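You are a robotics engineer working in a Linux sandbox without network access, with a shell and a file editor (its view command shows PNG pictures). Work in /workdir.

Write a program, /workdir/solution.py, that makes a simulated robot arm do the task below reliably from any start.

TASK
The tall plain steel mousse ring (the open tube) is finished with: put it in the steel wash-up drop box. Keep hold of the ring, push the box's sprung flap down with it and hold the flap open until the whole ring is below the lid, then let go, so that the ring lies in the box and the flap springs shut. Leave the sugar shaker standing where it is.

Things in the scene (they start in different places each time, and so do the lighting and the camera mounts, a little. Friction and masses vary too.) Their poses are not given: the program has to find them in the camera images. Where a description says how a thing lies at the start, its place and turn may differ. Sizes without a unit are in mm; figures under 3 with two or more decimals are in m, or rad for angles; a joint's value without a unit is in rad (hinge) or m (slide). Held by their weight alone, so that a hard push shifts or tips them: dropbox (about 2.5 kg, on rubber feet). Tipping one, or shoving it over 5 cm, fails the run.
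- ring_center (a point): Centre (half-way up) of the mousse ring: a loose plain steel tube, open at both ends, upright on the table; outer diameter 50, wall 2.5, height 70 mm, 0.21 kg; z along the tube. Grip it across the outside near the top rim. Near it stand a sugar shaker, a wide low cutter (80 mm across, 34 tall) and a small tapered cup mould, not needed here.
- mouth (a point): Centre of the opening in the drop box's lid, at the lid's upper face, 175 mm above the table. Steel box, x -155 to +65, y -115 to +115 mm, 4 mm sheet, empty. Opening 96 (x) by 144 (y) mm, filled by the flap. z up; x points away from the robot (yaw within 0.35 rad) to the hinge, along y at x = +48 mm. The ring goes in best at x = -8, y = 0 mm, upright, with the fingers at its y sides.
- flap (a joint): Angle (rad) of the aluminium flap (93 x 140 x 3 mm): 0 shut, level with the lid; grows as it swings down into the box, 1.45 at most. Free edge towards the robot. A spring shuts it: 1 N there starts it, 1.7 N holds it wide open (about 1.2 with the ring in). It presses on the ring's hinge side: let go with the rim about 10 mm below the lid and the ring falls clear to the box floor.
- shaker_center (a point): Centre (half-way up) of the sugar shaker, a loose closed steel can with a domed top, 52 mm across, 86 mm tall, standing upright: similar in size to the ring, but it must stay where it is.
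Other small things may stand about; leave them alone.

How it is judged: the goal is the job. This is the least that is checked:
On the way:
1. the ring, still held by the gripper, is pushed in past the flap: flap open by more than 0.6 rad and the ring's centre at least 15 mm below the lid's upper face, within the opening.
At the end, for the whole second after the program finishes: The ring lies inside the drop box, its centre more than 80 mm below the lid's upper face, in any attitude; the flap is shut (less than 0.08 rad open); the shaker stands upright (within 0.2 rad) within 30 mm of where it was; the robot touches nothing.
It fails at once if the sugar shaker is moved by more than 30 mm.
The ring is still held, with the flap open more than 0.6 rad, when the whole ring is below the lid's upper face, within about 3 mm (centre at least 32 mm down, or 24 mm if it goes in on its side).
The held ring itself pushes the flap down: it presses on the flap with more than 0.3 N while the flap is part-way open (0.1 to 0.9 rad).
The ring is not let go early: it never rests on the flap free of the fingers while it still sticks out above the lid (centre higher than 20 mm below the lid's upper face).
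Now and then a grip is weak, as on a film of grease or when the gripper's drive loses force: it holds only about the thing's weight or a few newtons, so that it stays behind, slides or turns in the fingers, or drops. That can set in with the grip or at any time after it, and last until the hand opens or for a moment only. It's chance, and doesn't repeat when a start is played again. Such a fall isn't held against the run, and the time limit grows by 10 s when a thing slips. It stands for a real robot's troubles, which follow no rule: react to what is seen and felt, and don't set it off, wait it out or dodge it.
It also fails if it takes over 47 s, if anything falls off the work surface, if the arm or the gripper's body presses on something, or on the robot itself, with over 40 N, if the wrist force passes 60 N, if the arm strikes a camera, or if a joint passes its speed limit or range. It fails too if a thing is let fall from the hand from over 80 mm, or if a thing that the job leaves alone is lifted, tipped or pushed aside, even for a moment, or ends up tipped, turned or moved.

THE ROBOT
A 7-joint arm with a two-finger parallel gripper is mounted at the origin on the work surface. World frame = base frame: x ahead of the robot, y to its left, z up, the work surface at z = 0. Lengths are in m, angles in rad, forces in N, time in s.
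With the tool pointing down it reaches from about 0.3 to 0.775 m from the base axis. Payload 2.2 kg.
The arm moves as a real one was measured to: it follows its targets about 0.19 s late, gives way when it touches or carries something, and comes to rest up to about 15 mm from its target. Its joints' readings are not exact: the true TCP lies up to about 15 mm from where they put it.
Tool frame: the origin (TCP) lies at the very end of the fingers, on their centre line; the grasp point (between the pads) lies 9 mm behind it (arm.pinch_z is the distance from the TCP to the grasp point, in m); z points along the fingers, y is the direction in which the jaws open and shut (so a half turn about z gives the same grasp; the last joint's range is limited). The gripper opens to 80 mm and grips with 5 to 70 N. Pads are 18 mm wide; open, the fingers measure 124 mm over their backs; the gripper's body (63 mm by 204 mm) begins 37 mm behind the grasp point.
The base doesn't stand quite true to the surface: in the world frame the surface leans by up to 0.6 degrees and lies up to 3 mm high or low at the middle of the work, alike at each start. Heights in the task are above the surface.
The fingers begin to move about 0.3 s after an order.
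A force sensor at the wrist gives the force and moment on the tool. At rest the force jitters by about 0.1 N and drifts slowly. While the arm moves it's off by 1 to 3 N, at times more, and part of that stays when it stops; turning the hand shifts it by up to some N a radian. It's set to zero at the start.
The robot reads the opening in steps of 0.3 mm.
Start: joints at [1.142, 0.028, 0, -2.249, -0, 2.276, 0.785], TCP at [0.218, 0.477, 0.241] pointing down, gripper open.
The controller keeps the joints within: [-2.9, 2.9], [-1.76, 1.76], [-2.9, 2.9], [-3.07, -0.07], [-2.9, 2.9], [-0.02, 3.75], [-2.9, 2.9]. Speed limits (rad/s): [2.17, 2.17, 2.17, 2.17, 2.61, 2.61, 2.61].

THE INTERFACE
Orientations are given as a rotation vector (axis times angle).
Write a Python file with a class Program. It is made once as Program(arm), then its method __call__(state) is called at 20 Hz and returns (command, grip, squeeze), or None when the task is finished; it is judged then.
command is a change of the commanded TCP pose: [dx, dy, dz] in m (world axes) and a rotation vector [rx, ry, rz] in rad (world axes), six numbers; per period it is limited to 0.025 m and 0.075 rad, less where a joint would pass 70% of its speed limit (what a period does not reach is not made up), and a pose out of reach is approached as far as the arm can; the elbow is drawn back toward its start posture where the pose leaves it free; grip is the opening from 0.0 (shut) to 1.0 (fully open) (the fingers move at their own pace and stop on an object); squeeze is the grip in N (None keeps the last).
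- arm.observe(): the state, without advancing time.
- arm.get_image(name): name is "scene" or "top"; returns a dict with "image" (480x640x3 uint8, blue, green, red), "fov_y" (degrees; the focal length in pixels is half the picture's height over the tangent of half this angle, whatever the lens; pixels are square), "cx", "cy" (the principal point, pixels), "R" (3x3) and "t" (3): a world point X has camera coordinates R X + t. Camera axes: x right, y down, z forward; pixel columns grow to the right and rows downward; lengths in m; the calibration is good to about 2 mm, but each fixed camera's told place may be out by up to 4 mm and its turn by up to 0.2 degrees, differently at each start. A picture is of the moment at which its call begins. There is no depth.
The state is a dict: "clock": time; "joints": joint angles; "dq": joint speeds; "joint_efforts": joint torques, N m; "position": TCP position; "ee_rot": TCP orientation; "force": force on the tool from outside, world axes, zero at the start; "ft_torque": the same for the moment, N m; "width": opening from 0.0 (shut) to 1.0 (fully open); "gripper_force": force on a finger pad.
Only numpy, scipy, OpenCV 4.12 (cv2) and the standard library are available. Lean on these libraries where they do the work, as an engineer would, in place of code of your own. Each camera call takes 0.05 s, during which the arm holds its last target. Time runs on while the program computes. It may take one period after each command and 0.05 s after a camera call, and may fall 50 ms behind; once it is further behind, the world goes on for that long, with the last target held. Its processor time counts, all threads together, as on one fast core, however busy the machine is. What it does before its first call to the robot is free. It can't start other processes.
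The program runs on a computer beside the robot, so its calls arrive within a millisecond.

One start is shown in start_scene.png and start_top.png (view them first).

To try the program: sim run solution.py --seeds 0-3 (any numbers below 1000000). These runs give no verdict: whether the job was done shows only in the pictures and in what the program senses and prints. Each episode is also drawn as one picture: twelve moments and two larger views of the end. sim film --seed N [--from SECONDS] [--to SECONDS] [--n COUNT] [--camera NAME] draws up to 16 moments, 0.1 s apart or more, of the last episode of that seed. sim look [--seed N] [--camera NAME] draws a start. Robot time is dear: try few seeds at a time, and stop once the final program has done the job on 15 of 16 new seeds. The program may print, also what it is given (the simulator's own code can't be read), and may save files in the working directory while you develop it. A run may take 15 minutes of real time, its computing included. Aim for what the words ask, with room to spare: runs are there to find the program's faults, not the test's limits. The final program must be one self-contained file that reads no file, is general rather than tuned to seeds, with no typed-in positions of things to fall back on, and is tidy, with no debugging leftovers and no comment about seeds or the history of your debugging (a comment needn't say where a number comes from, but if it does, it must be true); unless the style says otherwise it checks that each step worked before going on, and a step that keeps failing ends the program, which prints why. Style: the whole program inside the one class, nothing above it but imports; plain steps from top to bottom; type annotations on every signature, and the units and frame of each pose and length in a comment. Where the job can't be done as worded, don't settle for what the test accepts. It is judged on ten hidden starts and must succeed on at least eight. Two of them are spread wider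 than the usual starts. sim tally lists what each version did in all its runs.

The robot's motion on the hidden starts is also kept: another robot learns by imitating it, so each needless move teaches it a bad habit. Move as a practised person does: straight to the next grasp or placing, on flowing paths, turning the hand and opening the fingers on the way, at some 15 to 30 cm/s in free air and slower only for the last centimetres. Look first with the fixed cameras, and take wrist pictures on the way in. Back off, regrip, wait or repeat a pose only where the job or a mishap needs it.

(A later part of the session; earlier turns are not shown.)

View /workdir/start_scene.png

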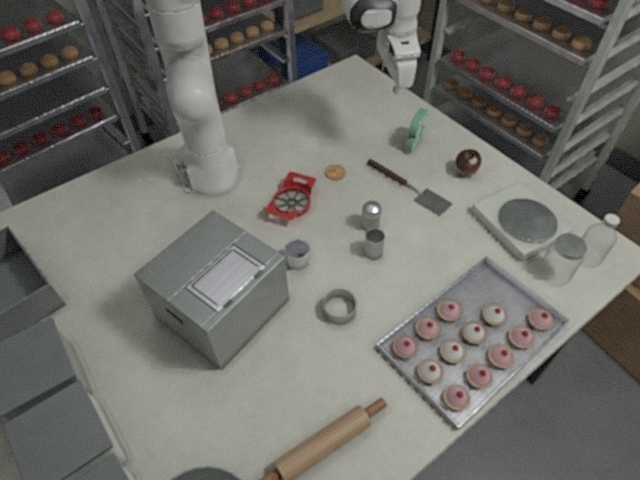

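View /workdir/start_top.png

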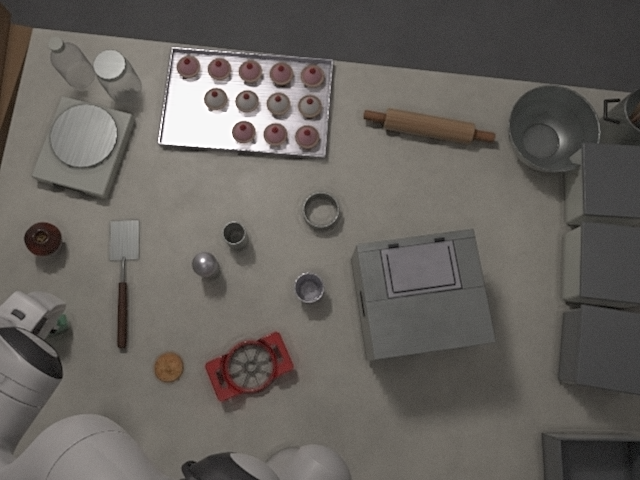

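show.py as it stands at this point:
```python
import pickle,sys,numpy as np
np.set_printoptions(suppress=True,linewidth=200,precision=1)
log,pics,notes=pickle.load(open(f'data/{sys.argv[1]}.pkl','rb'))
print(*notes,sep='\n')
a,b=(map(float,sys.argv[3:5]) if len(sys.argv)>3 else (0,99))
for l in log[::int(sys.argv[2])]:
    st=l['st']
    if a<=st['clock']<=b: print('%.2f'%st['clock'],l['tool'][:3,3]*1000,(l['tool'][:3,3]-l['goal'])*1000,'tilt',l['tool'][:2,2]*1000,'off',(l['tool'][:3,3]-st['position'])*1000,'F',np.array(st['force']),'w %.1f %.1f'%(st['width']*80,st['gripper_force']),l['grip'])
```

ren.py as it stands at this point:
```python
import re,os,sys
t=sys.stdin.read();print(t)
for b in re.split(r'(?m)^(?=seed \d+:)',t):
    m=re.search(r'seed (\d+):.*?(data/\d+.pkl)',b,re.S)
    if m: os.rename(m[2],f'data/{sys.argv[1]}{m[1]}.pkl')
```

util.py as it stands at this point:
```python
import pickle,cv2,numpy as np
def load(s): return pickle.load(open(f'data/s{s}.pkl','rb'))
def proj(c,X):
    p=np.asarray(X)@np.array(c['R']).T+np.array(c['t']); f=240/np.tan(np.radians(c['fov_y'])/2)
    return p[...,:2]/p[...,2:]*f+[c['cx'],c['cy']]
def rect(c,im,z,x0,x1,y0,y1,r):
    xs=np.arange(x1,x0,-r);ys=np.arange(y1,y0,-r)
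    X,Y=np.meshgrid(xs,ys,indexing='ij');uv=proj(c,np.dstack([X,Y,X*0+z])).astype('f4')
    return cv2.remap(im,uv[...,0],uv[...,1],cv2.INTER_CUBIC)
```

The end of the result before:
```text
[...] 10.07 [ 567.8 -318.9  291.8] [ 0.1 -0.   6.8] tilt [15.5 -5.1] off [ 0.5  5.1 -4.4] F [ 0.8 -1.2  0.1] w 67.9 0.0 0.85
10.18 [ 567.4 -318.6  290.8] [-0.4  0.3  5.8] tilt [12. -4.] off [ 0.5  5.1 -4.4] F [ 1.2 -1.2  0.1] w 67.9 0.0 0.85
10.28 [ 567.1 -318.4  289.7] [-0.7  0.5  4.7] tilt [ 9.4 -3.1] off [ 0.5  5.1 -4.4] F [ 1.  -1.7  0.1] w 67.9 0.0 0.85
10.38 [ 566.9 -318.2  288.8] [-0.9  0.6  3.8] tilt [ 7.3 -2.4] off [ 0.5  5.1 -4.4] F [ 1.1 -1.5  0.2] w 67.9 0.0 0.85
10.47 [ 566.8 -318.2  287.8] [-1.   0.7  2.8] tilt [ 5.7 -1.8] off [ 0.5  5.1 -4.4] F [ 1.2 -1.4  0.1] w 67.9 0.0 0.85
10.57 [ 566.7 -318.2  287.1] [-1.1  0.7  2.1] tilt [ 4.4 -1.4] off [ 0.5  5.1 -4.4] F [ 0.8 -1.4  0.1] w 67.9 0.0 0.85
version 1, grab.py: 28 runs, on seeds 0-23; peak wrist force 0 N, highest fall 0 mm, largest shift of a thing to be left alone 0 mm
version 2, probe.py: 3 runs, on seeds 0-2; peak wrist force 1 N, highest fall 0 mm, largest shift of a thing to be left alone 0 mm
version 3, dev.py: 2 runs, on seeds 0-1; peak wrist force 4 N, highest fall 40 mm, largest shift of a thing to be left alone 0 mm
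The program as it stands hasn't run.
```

View /workdir/pics/film_33_0.png

```bash
cd /workdir; sim film --seed 0 --from 7.1 --to 9.7 --n 12; python3 show.py r1 1 6 9.2
```

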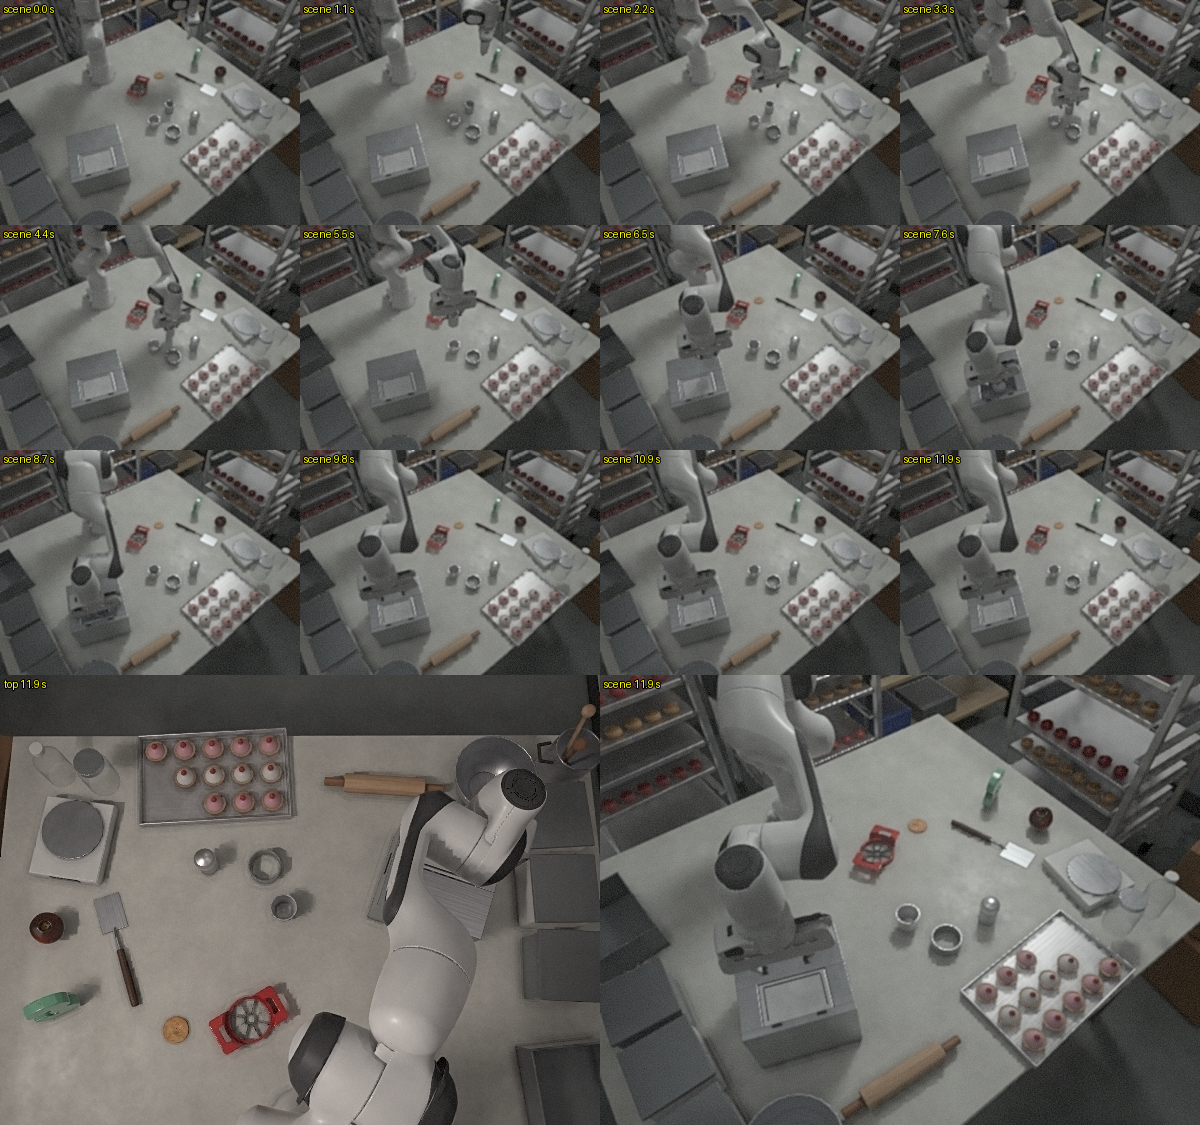

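```text
picture: /workdir/pics/part_0_0.png
(1.67, 'top', array([-1.9,  1.5]), 0.75)
(1.72, 'scene', array([-0.2, -0.9]), 0.52)
(1.72, 'scene', array([ 0. , -0.7]), 0.7)
(2.07, 'top', array([-0.2,  0.1]), 0.75)
(2.12, 'scene', array([ 0. , -0.4]), 0.66)
(2.12, 'scene', array([-0.2, -0.4]), 0.7)
(5.82, 'top', array([-0.4,  0.7]), 0.77)
(5.87, 'scene', array([-0.2,  0.1]), 0.64)
(5.87, 'scene', array([ 0.2, -0.1]), 0.72)
(5.87, 'scene', array([ 0. , -0.8]), 0.73)
6.02 [517.  -93.8 286.9] [-18.5  45.8  16.6] tilt [  9.2 -18.5] off [-1.7  6.2 -3.1] F [-0.7 -0.4 -2.2] w 49.5 44.9 0.0
6.07 [ 519.3 -101.3  285.6] [-18.2  46.6  20.7] tilt [  7.8 -19.7] off [-1.6  6.3 -3.1] F [-0.6  0.6 -1.3] w 49.5 44.9 0.0
6.12 [ 522.1 -109.7  283.9] [-17.2  45.4  25.5] tilt [  6.4 -19. ] off [-1.5  6.4 -3.2] F [-0.7  1.7 -1.7] w 49.5 44.9 0.0
6.17 [ 524.9 -119.7  281.4] [-15.7  40.8  30.1] tilt [  4.1 -17.3] off [-1.4  6.4 -3.2] F [-0.4  0.3 -1.5] w 49.5 44.9 0.0
6.22 [ 527.4 -130.4  278. ] [-14.   33.3  32.9] tilt [  0.5 -15.2] off [-1.3  6.5 -3.2] F [-0.5  0.6 -0.6] w 49.5 44.9 0.0
6.27 [ 529.4 -141.   273.5] [-12.4  24.5  33.4] tilt [ -4.9 -12.7] off [-1.2  6.6 -3.2] F [-0.6 -0.6 -0.9] w 49.5 44.9 0.0
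6.32 [ 530.9 -150.6  267.8] [-11.2  16.   31.5] tilt [-11.8  -9.6] off [-1.1  6.7 -3.3] F [-0.9 -0.9 -2.1] w 49.5 44.9 0.0
6.37 [ 532.4 -158.8  261.4] [-9.9  8.5 28.5] tilt [-17.4  -7.2] off [-1.   6.7 -3.3] F [-0.9 -1.1 -2.4] w 49.5 44.9 0.0
6.42 [ 533.9 -165.4  254.4] [-8.5  2.4 25. ] tilt [-21.4  -5.8] off [-1.   6.8 -3.3] F [-0.4 -1.  -1.8] w 49.5 44.9 0.0
6.47 [ 535.3 -170.1  247.4] [-7.2 -2.1 21.5] tilt [-24.7  -5.3] off [-1.   6.8 -3.3] F [-0.5 -1.4 -2.8] w 49.5 44.9 0.0
6.52 [ 536.7 -173.   240.8] [-5.8 -4.8 18.4] tilt [-27.3  -5.1] off [-1.   6.9 -3.3] F [-0.7 -1.5 -2.5] w 49.5 44.9 0.0
6.57 [ 538.1 -174.2  234.9] [-4.4 -6.  15.9] tilt [-28.9  -5. ] off [-1.   6.9 -3.4] F [-0.7 -0.4 -2.6] w 49.5 44.9 0.0
6.62 [ 539.5 -174.3  229.6] [-3.  -6.  14.1] tilt [-29.5  -4.9] off [-1.   6.9 -3.4] F [-0.6 -0.4 -2.8] w 49.5 44.9 0.0
6.67 [ 540.9 -173.7  225.2] [-1.6 -5.4 13.2] tilt [-29.1  -4.9] off [-1.   7.  -3.4] F [-1.4 -0.6  0.5] w 49.5 44.9 0.0
6.72 [ 542.4 -172.9  222.1] [-0.1 -4.6 13.7] tilt [-27.   -5.1] off [-1.1  7.  -3.4] F [-1.7 -1.   0.6] w 49.5 44.9 0.0
6.77 [ 543.6 -172.1  220. ] [ 1.1 -3.9 15. ] tilt [-25.1  -5. ] off [-1.1  7.  -3.4] F [-1.5 -0.6  1. ] w 49.5 44.9 0.0
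6.82 [ 544.6 -171.6  218.2] [ 2.1 -3.4 16.8] tilt [-23.3  -4.7] off [-1.1  7.  -3.4] F [-1.7 -0.2  0.5] w 49.5 44.9 0.0
6.87 [ 545.4 -171.3  216.6] [ 2.9 -3.1 18.7] tilt [-21.7  -4.2] off [-1.1  7.  -3.4] F [-1.8  0.   1.1] w 49.5 44.9 0.0
6.92 [ 546.  -171.1  214.8] [ 3.6 -2.9 20.4] tilt [-20.4  -3.4] off [-1.1  7.  -3.4] F [-2.6  0.2  1.2] w 49.5 44.9 0.0
6.97 [ 546.6 -171.   212.7] [ 4.1 -2.7 21.8] tilt [-18.9  -2.4] off [-1.1  7.  -3.4] F [-2.2  0.3  2.2] w 49.5 44.9 0.0
7.02 [ 547.2 -170.8  210.2] [ 4.7 -2.6 22.8] tilt [-16.4  -1.7] off [-1.1  7.1 -3.4] F [-1.6 -0.4  2. ] w 49.5 44.9 0.0
7.07 [ 547.6 -170.8  207.3] [ 5.1 -2.6 23.4] tilt [-13.9  -1.7] off [-1.1  7.1 -3.4] F [-1.7 -0.8  1.9] w 49.5 44.9 0.0
7.12 [ 547.6 -170.9  203.9] [ 5.1 -2.7 23.4] tilt [-12.2  -1.6] off [-1.2  7.1 -3.4] F [-2.8  0.   2. ] w 49.5 44.9 0.0
7.17 [ 547.2 -171.   199.9] [ 4.7 -2.8 23. ] tilt [-11.5  -1.5] off [-1.2  7.1 -3.3] F [-2.6 -0.2  1. ] w 49.5 44.9 0.0
7.22 [ 546.6 -171.1  195.5] [ 4.1 -2.9 22.1] tilt [-11.3  -1.2] off [-1.2  7.1 -3.3] F [-2.4 -0.4  0.7] w 49.5 44.9 0.0
7.27 [ 545.8 -171.2  190.8] [ 3.3 -3.  20.9] tilt [-11.5  -0.9] off [-1.2  7.1 -3.3] F [-2.5 -1.2  0.3] w 49.5 44.9 0.0
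7.32 [ 545.  -171.2  186. ] [ 2.5 -2.9 19.6] tilt [-11.8  -0.6] off [-1.2  7.1 -3.3] F [-2.8 -1.2  0.3] w 49.5 44.9 0.0
7.37 [ 544.2 -171.   181.2] [ 1.7 -2.8 18.2] tilt [-12.   -0.3] off [-1.3  7.2 -3.3] F [-2.9 -1.   0.2] w 49.5 44.9 0.0
7.42 [ 543.6 -170.8  176.5] [ 1.1 -2.6 17. ] tilt [-12.1  -0. ] off [-1.3  7.2 -3.3] F [-2.7 -0.9 -0.6] w 49.5 44.9 0.0
7.47 [ 543.1 -170.5  171.9] [ 0.6 -2.3 15.9] tilt [-12.    0.2] off [-1.3  7.2 -3.3] F [-2.3 -1.  -0.2] w 49.5 44.9 0.0
7.52 [ 542.8 -170.2  167.5] [ 0.3 -1.9 15. ] tilt [-11.7   0.5] off [-1.3  7.2 -3.3] F [-2.7 -0.7 -0.5] w 49.5 44.9 0.0
7.57 [ 542.5 -169.8  163.3] [ 0.  -1.6 14.3] tilt [-11.2   0.7] off [-1.3  7.2 -3.3] F [-2.7 -0.8 -1. ] w 49.5 44.9 0.0
7.62 [ 542.4 -169.4  159.3] [-0.1 -1.2 12.4] tilt [-10.7   0.9] off [-1.4  7.2 -3.2] F [-2.7 -0.5 -1.5] w 49.5 44.9 0.0
7.67 [ 542.3 -169.1  155.5] [-0.2 -0.9 10.3] tilt [-10.    1.1] off [-1.4  7.3 -3.2] F [-2.2 -1.3 -1.1] w 49.5 44.9 0.0
7.72 [ 542.2 -168.8  151.9] [-0.2 -0.6  6.9] tilt [-9.2  1.2] off [-1.4  7.3 -3.2] F [-2.  -0.5 -0.8] w 49.5 44.9 0.0
7.77 [ 542.2 -168.6  148.6] [-0.3 -0.3  3.6] tilt [-8.8  1.3] off [-1.4  7.3 -3.2] F [-2.1 -0.8 -0.8] w 49.5 44.9 0.0
7.82 [ 542.2 -168.4  145.6] [-0.3 -0.2  0.6] tilt [-8.5  1.4] off [-1.4  7.3 -3.2] F [-2.5 -0.4 -0.8] w 49.5 44.9 0.85
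7.87 [ 542.2 -168.3  143.3] [-0.3 -0.  -1.7] tilt [-8.5  1.6] off [-1.4  7.3 -3.2] F [-2.3 -0.5 -1.6] w 49.5 44.9 0.85
7.92 [ 542.3 -168.2  141.7] [-0.2  0.1 -3.3] tilt [-8.4  2.1] off [-1.4  7.3 -3.2] F [-2.4 -0.8 -1.6] w 49.5 44.9 0.85
7.97 [ 542.4 -168.1  140.8] [-0.1  0.1 -4.2] tilt [-8.   2.7] off [-1.4  7.3 -3.2] F [-1.7 -0.7 -1.5] w 49.5 44.9 0.85
8.02 [ 542.5 -168.   140.5] [ 0.1  0.2 -4.5] tilt [-7.2  3.4] off [-1.4  7.3 -3.2] F [-1.9 -0.6 -1.3] w 49.5 44.9 0.85
8.07 [ 542.7 -168.   140.5] [ 0.2  0.2 -4.5] tilt [-6.4  4.1] off [-1.4  7.3 -3.2] F [-2.1 -0.3 -1.3] w 49.5 44.9 0.85
8.12 [ 542.8 -168.   140.5] [ 0.3  0.2 -4.5] tilt [-5.8  4.9] off [-1.4  7.3 -3.2] F [-2.2 -0.6 -1.1] w 49.5 44.9 0.85
8.17 [ 543.1 -168.   140.5] [ 0.7  0.2 -4.5] tilt [-4.1  5.3] off [-1.4  7.3 -3.2] F [-0.7 -0.3 -0.2] w 51.5 0.0 0.85
8.22 [ 544.1 -167.9  140.8] [ 1.7  0.3 -4.2] tilt [0.2 4.8] off [-1.4  7.4 -3.2] F [-0.4  0.1 -0.2] w 55.6 0.0 0.85
8.27 [ 544.9 -167.7  141. ] [ 2.4  0.6 -4. ] tilt [3.2 4.8] off [-1.4  7.4 -3.2] F [-0.8 -0.1 -0.1] w 60.1 0.0 0.85
8.32 [ 545.3 -167.3  141.2] [ 2.8  0.9 -3.8] tilt [4.7 5.2] off [-1.4  7.4 -3.2] F [-2.9  0.2  1.3] w 64.9 1.1 0.85
8.37 [ 545.4 -167.2  141.5] [ 3.   1.  -3.5] tilt [5.5 5.9] off [-1.4  7.4 -3.2] F [-3.5 -0.3  1.3] w 66.9 1.1 0.85
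8.42 [ 545.5 -167.3  141.8] [ 3.   0.9 -4.1] tilt [6.2 6.4] off [-1.4  7.4 -3.2] F [-2.5 -0.2  1.6] w 67.6 1.1 0.85
8.47 [ 545.6 -167.5  142.1] [ 3.1  0.8 -6.4] tilt [7. 7.] off [-1.4  7.4 -3.2] F [-2.2 -0.3  1.5] w 67.9 1.1 0.85
8.52 [ 545.7 -167.6  142.5] [  3.2   0.6 -10.4] tilt [7.9 7.6] off [-1.4  7.4 -3.2] F [-3.8  0.4  1.1] w 67.9 1.1 0.85
8.57 [ 545.7 -167.7  142.8] [  3.3   0.5 -16.2] tilt [8.6 8.2] off [-1.4  7.4 -3.2] F [-3.9  0.4  0.6] w 67.9 1.1 0.85
8.62 [ 545.9 -167.8  143.2] [  3.4   0.4 -23.7] tilt [9.5 8.7] off [-1.4  7.4 -3.2] F [-3.8  0.3  0.2] w 67.9 1.1 0.85
8.67 [ 546.1 -168.   144.2] [  3.7   0.2 -32.3] tilt [11.5  8.9] off [-1.4  7.4 -3.2] F [-3.9  0.1 -0.1] w 67.9 1.0 0.85
8.72 [ 546.7 -168.4  146.3] [  4.2  -0.2 -41.6] tilt [15.1  8.6] off [-1.4  7.4 -3.2] F [-3.5 -0.3 -0.4] w 67.9 1.0 0.85
8.77 [ 547.2 -168.8  149.7] [  4.7  -0.6 -51.3] tilt [18.8  8.1] off [-1.4  7.4 -3.2] F [-2.6 -0.6 -0.4] w 67.9 1.0 0.85
8.82 [ 547.2 -169.2  154.7] [  4.7  -0.9 -60.3] tilt [20.4  7.8] off [-1.3  7.4 -3.2] F [-2.8 -1.2 -0.5] w 67.9 0.8 0.85
8.87 [ 547.2 -169.4  161.9] [  4.7  -1.2 -67.1] tilt [20.8  8. ] off [-1.3  7.3 -3.2] F [-2.8 -1.  -0.6] w 67.9 0.6 0.85
8.92 [ 547.5 -169.5  171.5] [  5.   -1.2 -70.6] tilt [20.7  8.5] off [-1.3  7.3 -3.2] F [-2.8 -0.1 -1.1] w 67.9 0.5 0.85
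8.97 [ 548.2 -169.3  183.5] [  5.7  -1.1 -70. ] tilt [20.7  9.1] off [-1.2  7.3 -3.2] F [-1.  -0.7 -1.3] w 67.9 0.0 0.85
9.02 [ 549.1 -168.9  197.3] [  6.6  -0.6 -65.8] tilt [21.   9.9] off [-1.1  7.2 -3.2] F [-0.9 -0.8 -1.5] w 67.9 0.0 0.85
9.07 [ 549.9 -168.3  212.3] [  7.4  -0.1 -58.7] tilt [21.2 10.5] off [-1.1  7.2 -3.3] F [-0.4 -0.1 -0.4] w 67.9 0.0 0.85
9.12 [ 550.3 -167.7  227.5] [  7.8   0.6 -49.6] tilt [21.9 10.7] off [-1.   7.1 -3.3] F [-0.6 -0.1  0.6] w 67.9 0.0 0.85
9.17 [ 550.3 -167.1  242.3] [  7.8   1.1 -39.2] tilt [23.1 10.6] off [-1.   7.1 -3.3] F [-0.5 -0.   0.6] w 67.9 0.0 0.85
```

View /workdir/pics/part_0_0.png

```bash
cd /workdir; sim run dev.py --seeds 2-13 | python3 ren.py r | grep -v -e data/ -e drawn -e printed; cat > summ.py <<'E'
import sys
from util import *
np.set_printoptions(suppress=True,linewidth=200,precision=1)
T=[]
for n in sys.argv[1:]:
    log,pics,notes=pickle.load(open(f'data/{n}.pkl','rb'))
    h=[l for l in log if l['grip']==0 and l['st']['gripper_force']>0.5]
    w=np.array([l['st']['width']*80 for l in h]);g=np.array([l['st']['gripper_force'] for l in h])
    lo=min((l for l in log if np.linalg.norm(l['tool'][:2,3]-l['est'][21:])<.04),key=lambda l:l['tool'][2,3],default=log[0])
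    ins=np.array([(l['tool'][:2,3]-l['est'][21:])@[[np.cos(l['by']),-np.sin(l['by'])],[np.sin(l['by']),np.cos(l['by'])]] for l in h if l['tool'][2,3]<.235 and np.linalg.norm(l['tool'][:2,3]-l['est'][21:])<.05] or [[0,0]])*1000
    print(n,'grasp',h[2]['tool'][:3,3]*1000,(h[2]['tool'][:2,3]-h[2]['est'][19:21])*1000,'yaw %.2f'%h[0]['yaw'],'w',np.r_[w[2:].min(),w[2:].max()],'g',np.r_[g[2:].min(),g.max()],'low %.1f'%(lo['tool'][2,3]*1000),ins.min(0),ins.max(0),'T %.1f'%log[-1]['st']['clock'])
    st,e,c=[p for p in pics if p[2]['name']=='scene'][-2]
    l=min(log,key=lambda l:abs(l['st']['clock']-st['clock']));p=st['position']+l['tool'][:3,3]-l['st']['position'];R=l['tool'][:3,:3]
    ey=-np.array(c['R']).T@c['t'];p=p+e[6:9]+np.cross(e[9:12],p-ey);u=proj(c,p).astype(int)-[32,24]
    im=cv2.convertScaleAbs(cv2.warpAffine(c['image'],np.array([[6,0,-6*u[0]],[0,6,-6*u[1]]],float),(384,384),flags=2),alpha=1.4)
    a=np.linspace(0,6.28,24)
    for q in (proj(c,p+np.c_[.025*np.cos(a),.025*np.sin(a),a*0+h[2]['tool'][2,3]]@R.T)-u)*6: cv2.circle(im,tuple(map(int,q)),1,(0,0,255),-1)
    T.append(im)
T+=[T[0]*0]*(-len(T)%4);cv2.imwrite('pics/z.png',np.vstack([np.hstack(T[i:i+4]) for i in range(0,len(T),4)]))
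E
python3 summ.py r{0..13}; sim tally | tail -2
```

View /workdir/pics/z.png

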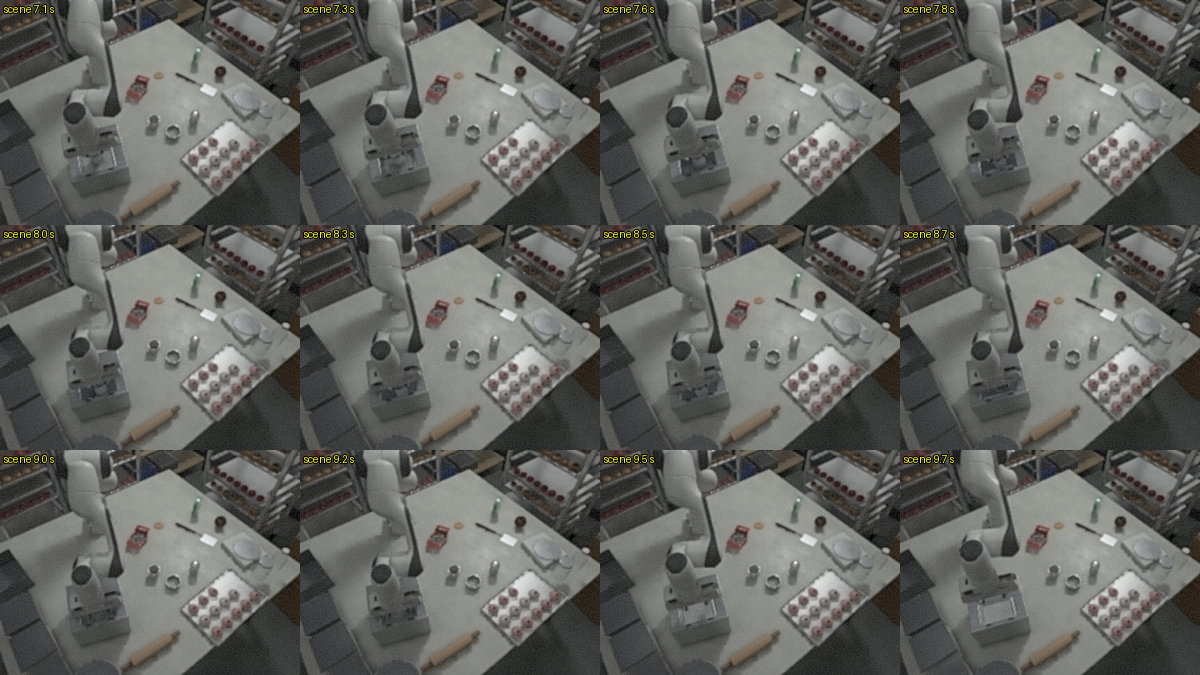

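```text
seed 2: ran (12.57 s, 0.23 s of it while the program computed)
  peaks (forces smoothed over 0.04 s; joint_speed as a share of its limit): {'wrist_N': 1.91, 'joint_speed': 0.28}
    held False
    shut 1.0
seed 3: ran (11.79 s, 0.24 s of it while the program computed)
  peaks (forces smoothed over 0.04 s; joint_speed as a share of its limit): {'wrist_N': 3.64, 'joint_speed': 0.34}
    held True
    shut 1.0
seed 4: ran (15.77 s, 0.27 s of it while the program computed)
  peaks (forces smoothed over 0.04 s; joint_speed as a share of its limit): {'wrist_N': 3.69, 'joint_speed': 0.29}
    held True
    shut 1.0
seed 5: ran (13.85 s, 0.25 s of it while the program computed)
  peaks (forces smoothed over 0.04 s; joint_speed as a share of its limit): {'wrist_N': 3.91, 'joint_speed': 0.27}
    held True
    shut 1.0
seed 6: ran (13.57 s, 0.23 s of it while the program computed)
  peaks (forces smoothed over 0.04 s; joint_speed as a share of its limit): {'wrist_N': 3.84, 'joint_speed': 0.29}
    held True
    shut 1.0
seed 7: ran (11.74 s, 0.29 s of it while the program computed)
  peaks (forces smoothed over 0.04 s; joint_speed as a share of its limit): {'wrist_N': 3.72, 'joint_speed': 0.43}
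    held True
    shut 0.9886363636363636
seed 8: ran (11.52 s, 0.27 s of it while the program computed)
  peaks (forces smoothed over 0.04 s; joint_speed as a share of its limit): {'wrist_N': 3.92, 'joint_speed': 0.34}
    held True
    shut 1.0
seed 9: ran (11.62 s, 0.27 s of it while the program computed)
  peaks (forces smoothed over 0.04 s; joint_speed as a share of its limit): {'wrist_N': 3.88, 'joint_speed': 0.37}
    held True
    shut 1.0
seed 10: ran (12.21 s, 0.26 s of it while the program computed)
  peaks (forces smoothed over 0.04 s; joint_speed as a share of its limit): {'wrist_N': 4.0, 'joint_speed': 0.33}
    held True
    shut 1.0
seed 11: ran (11.68 s, 0.28 s of it while the program computed)
  peaks (forces smoothed over 0.04 s; joint_speed as a share of its limit): {'wrist_N': 3.74, 'joint_speed': 0.37}
    held True
    shut 1.0
seed 12: ran (14.29 s, 0.29 s of it while the program computed)
  peaks (forces smoothed over 0.04 s; joint_speed as a share of its limit): {'wrist_N': 3.6, 'joint_speed': 0.27}
    held True
    shut 1.0
seed 13: ran (15.41 s, 0.26 s of it while the program computed)
  peaks (forces smoothed over 0.04 s; joint_speed as a share of its limit): {'wrist_N': 3.35, 'joint_speed': 0.28}
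    held True
    shut 0.9886363636363636
12 run

r0 grasp [463.5 166.5  51.3] [1.9 1.5] yaw -0.35 w [48.3 48.3] g [44.9 44.9] low 140.4 [-9.2 -5. ] [-0.4  1.8] T 10.6
r1 grasp [463.6 161.6  51.2] [2.  1.4] yaw 0.65 w [49.5 49.5] g [44.9 45. ] low 140.5 [-14.   -4.8] [-3.9 -0.2] T 10.2
r2 grasp [631.5  15.4  54. ] [ 0.2 -0. ] yaw -0.25 w [48.3 49.3] g [ 5.6 45. ] low 238.1 [0 0] [0 0] T 11.2
r3 grasp [388.8 292.8  52.2] [0.2 1.8] yaw 0.05 w [49.3 49.3] g [44.9 45. ] low 139.4 [-18.   -3.5] [-8.1 -0.1] T 10.4
r4 grasp [618.5 -24.5  54. ] [ 0.2 -0. ] yaw 0.70 w [48.5 48.5] g [45. 45.] low 139.3 [-15.6  -5.1] [-6.9  1.6] T 14.4
r5 grasp [588.5 243.9  53.9] [0.6 0.1] yaw -0.15 w [49. 49.] g [45. 45.] low 139.9 [-19.8  -7.1] [-8.8 -0.4] T 12.5
r6 grasp [568.2 141.5  50.9] [2.5 1.4] yaw 0.20 w [49.5 49.5] g [44.8 44.9] low 138.9 [-16.   -5.8] [-6.3  1.2] T 12.2
r7 grasp [515.3  -8.5  50. ] [2.7 0.6] yaw 1.10 w [49. 49.] g [45. 45.] low 140.3 [-12.9  -4.4] [-4.4  0.3] T 10.4
r8 grasp [419.3 269.9  51.9] [0.5 2. ] yaw 0.20 w [48.5 48.5] g [44.9 44.9] low 140.1 [-18.2  -4.3] [-7.1 -0.1] T 10.2
r9 grasp [430.1 136.3  51.2] [1.5 1.1] yaw -0.30 w [49.5 49.5] g [45. 45.] low 140.6 [-8.  -5.2] [-0.7  2.2] T 10.3
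r10 grasp [415.7 278.7  51.8] [0.4 2. ] yaw -0.25 w [49. 49.] g [45. 45.] low 140.5 [-10.   -4.2] [-1.4  1.7] T 10.9
r11 grasp [364.1 263.6  51.9] [0.7 1.1] yaw -0.30 w [48.8 48.8] g [45.4 45.5] low 140.7 [-7.  -3.9] [0.8 2.5] T 10.3
r12 grasp [562.8 332.   53.9] [0.5 0.4] yaw 0.20 w [49.3 49.5] g [45. 45.] low 139.8 [-18.3  -3.2] [-8.5 -0.8] T 12.9
r13 grasp [624.8  -2.4  54. ] [0.2 0. ] yaw 0.35 w [49.5 49.5] g [44.9 45. ] low 138.9 [-19.1  -3.5] [-8.1  0.5] T 14.1
version 3, dev.py: 14 runs, on seeds 0-13; peak wrist force 4 N, highest fall 58 mm, largest shift of a thing to be left alone 0 mm
The program as it stands hasn't run.
```

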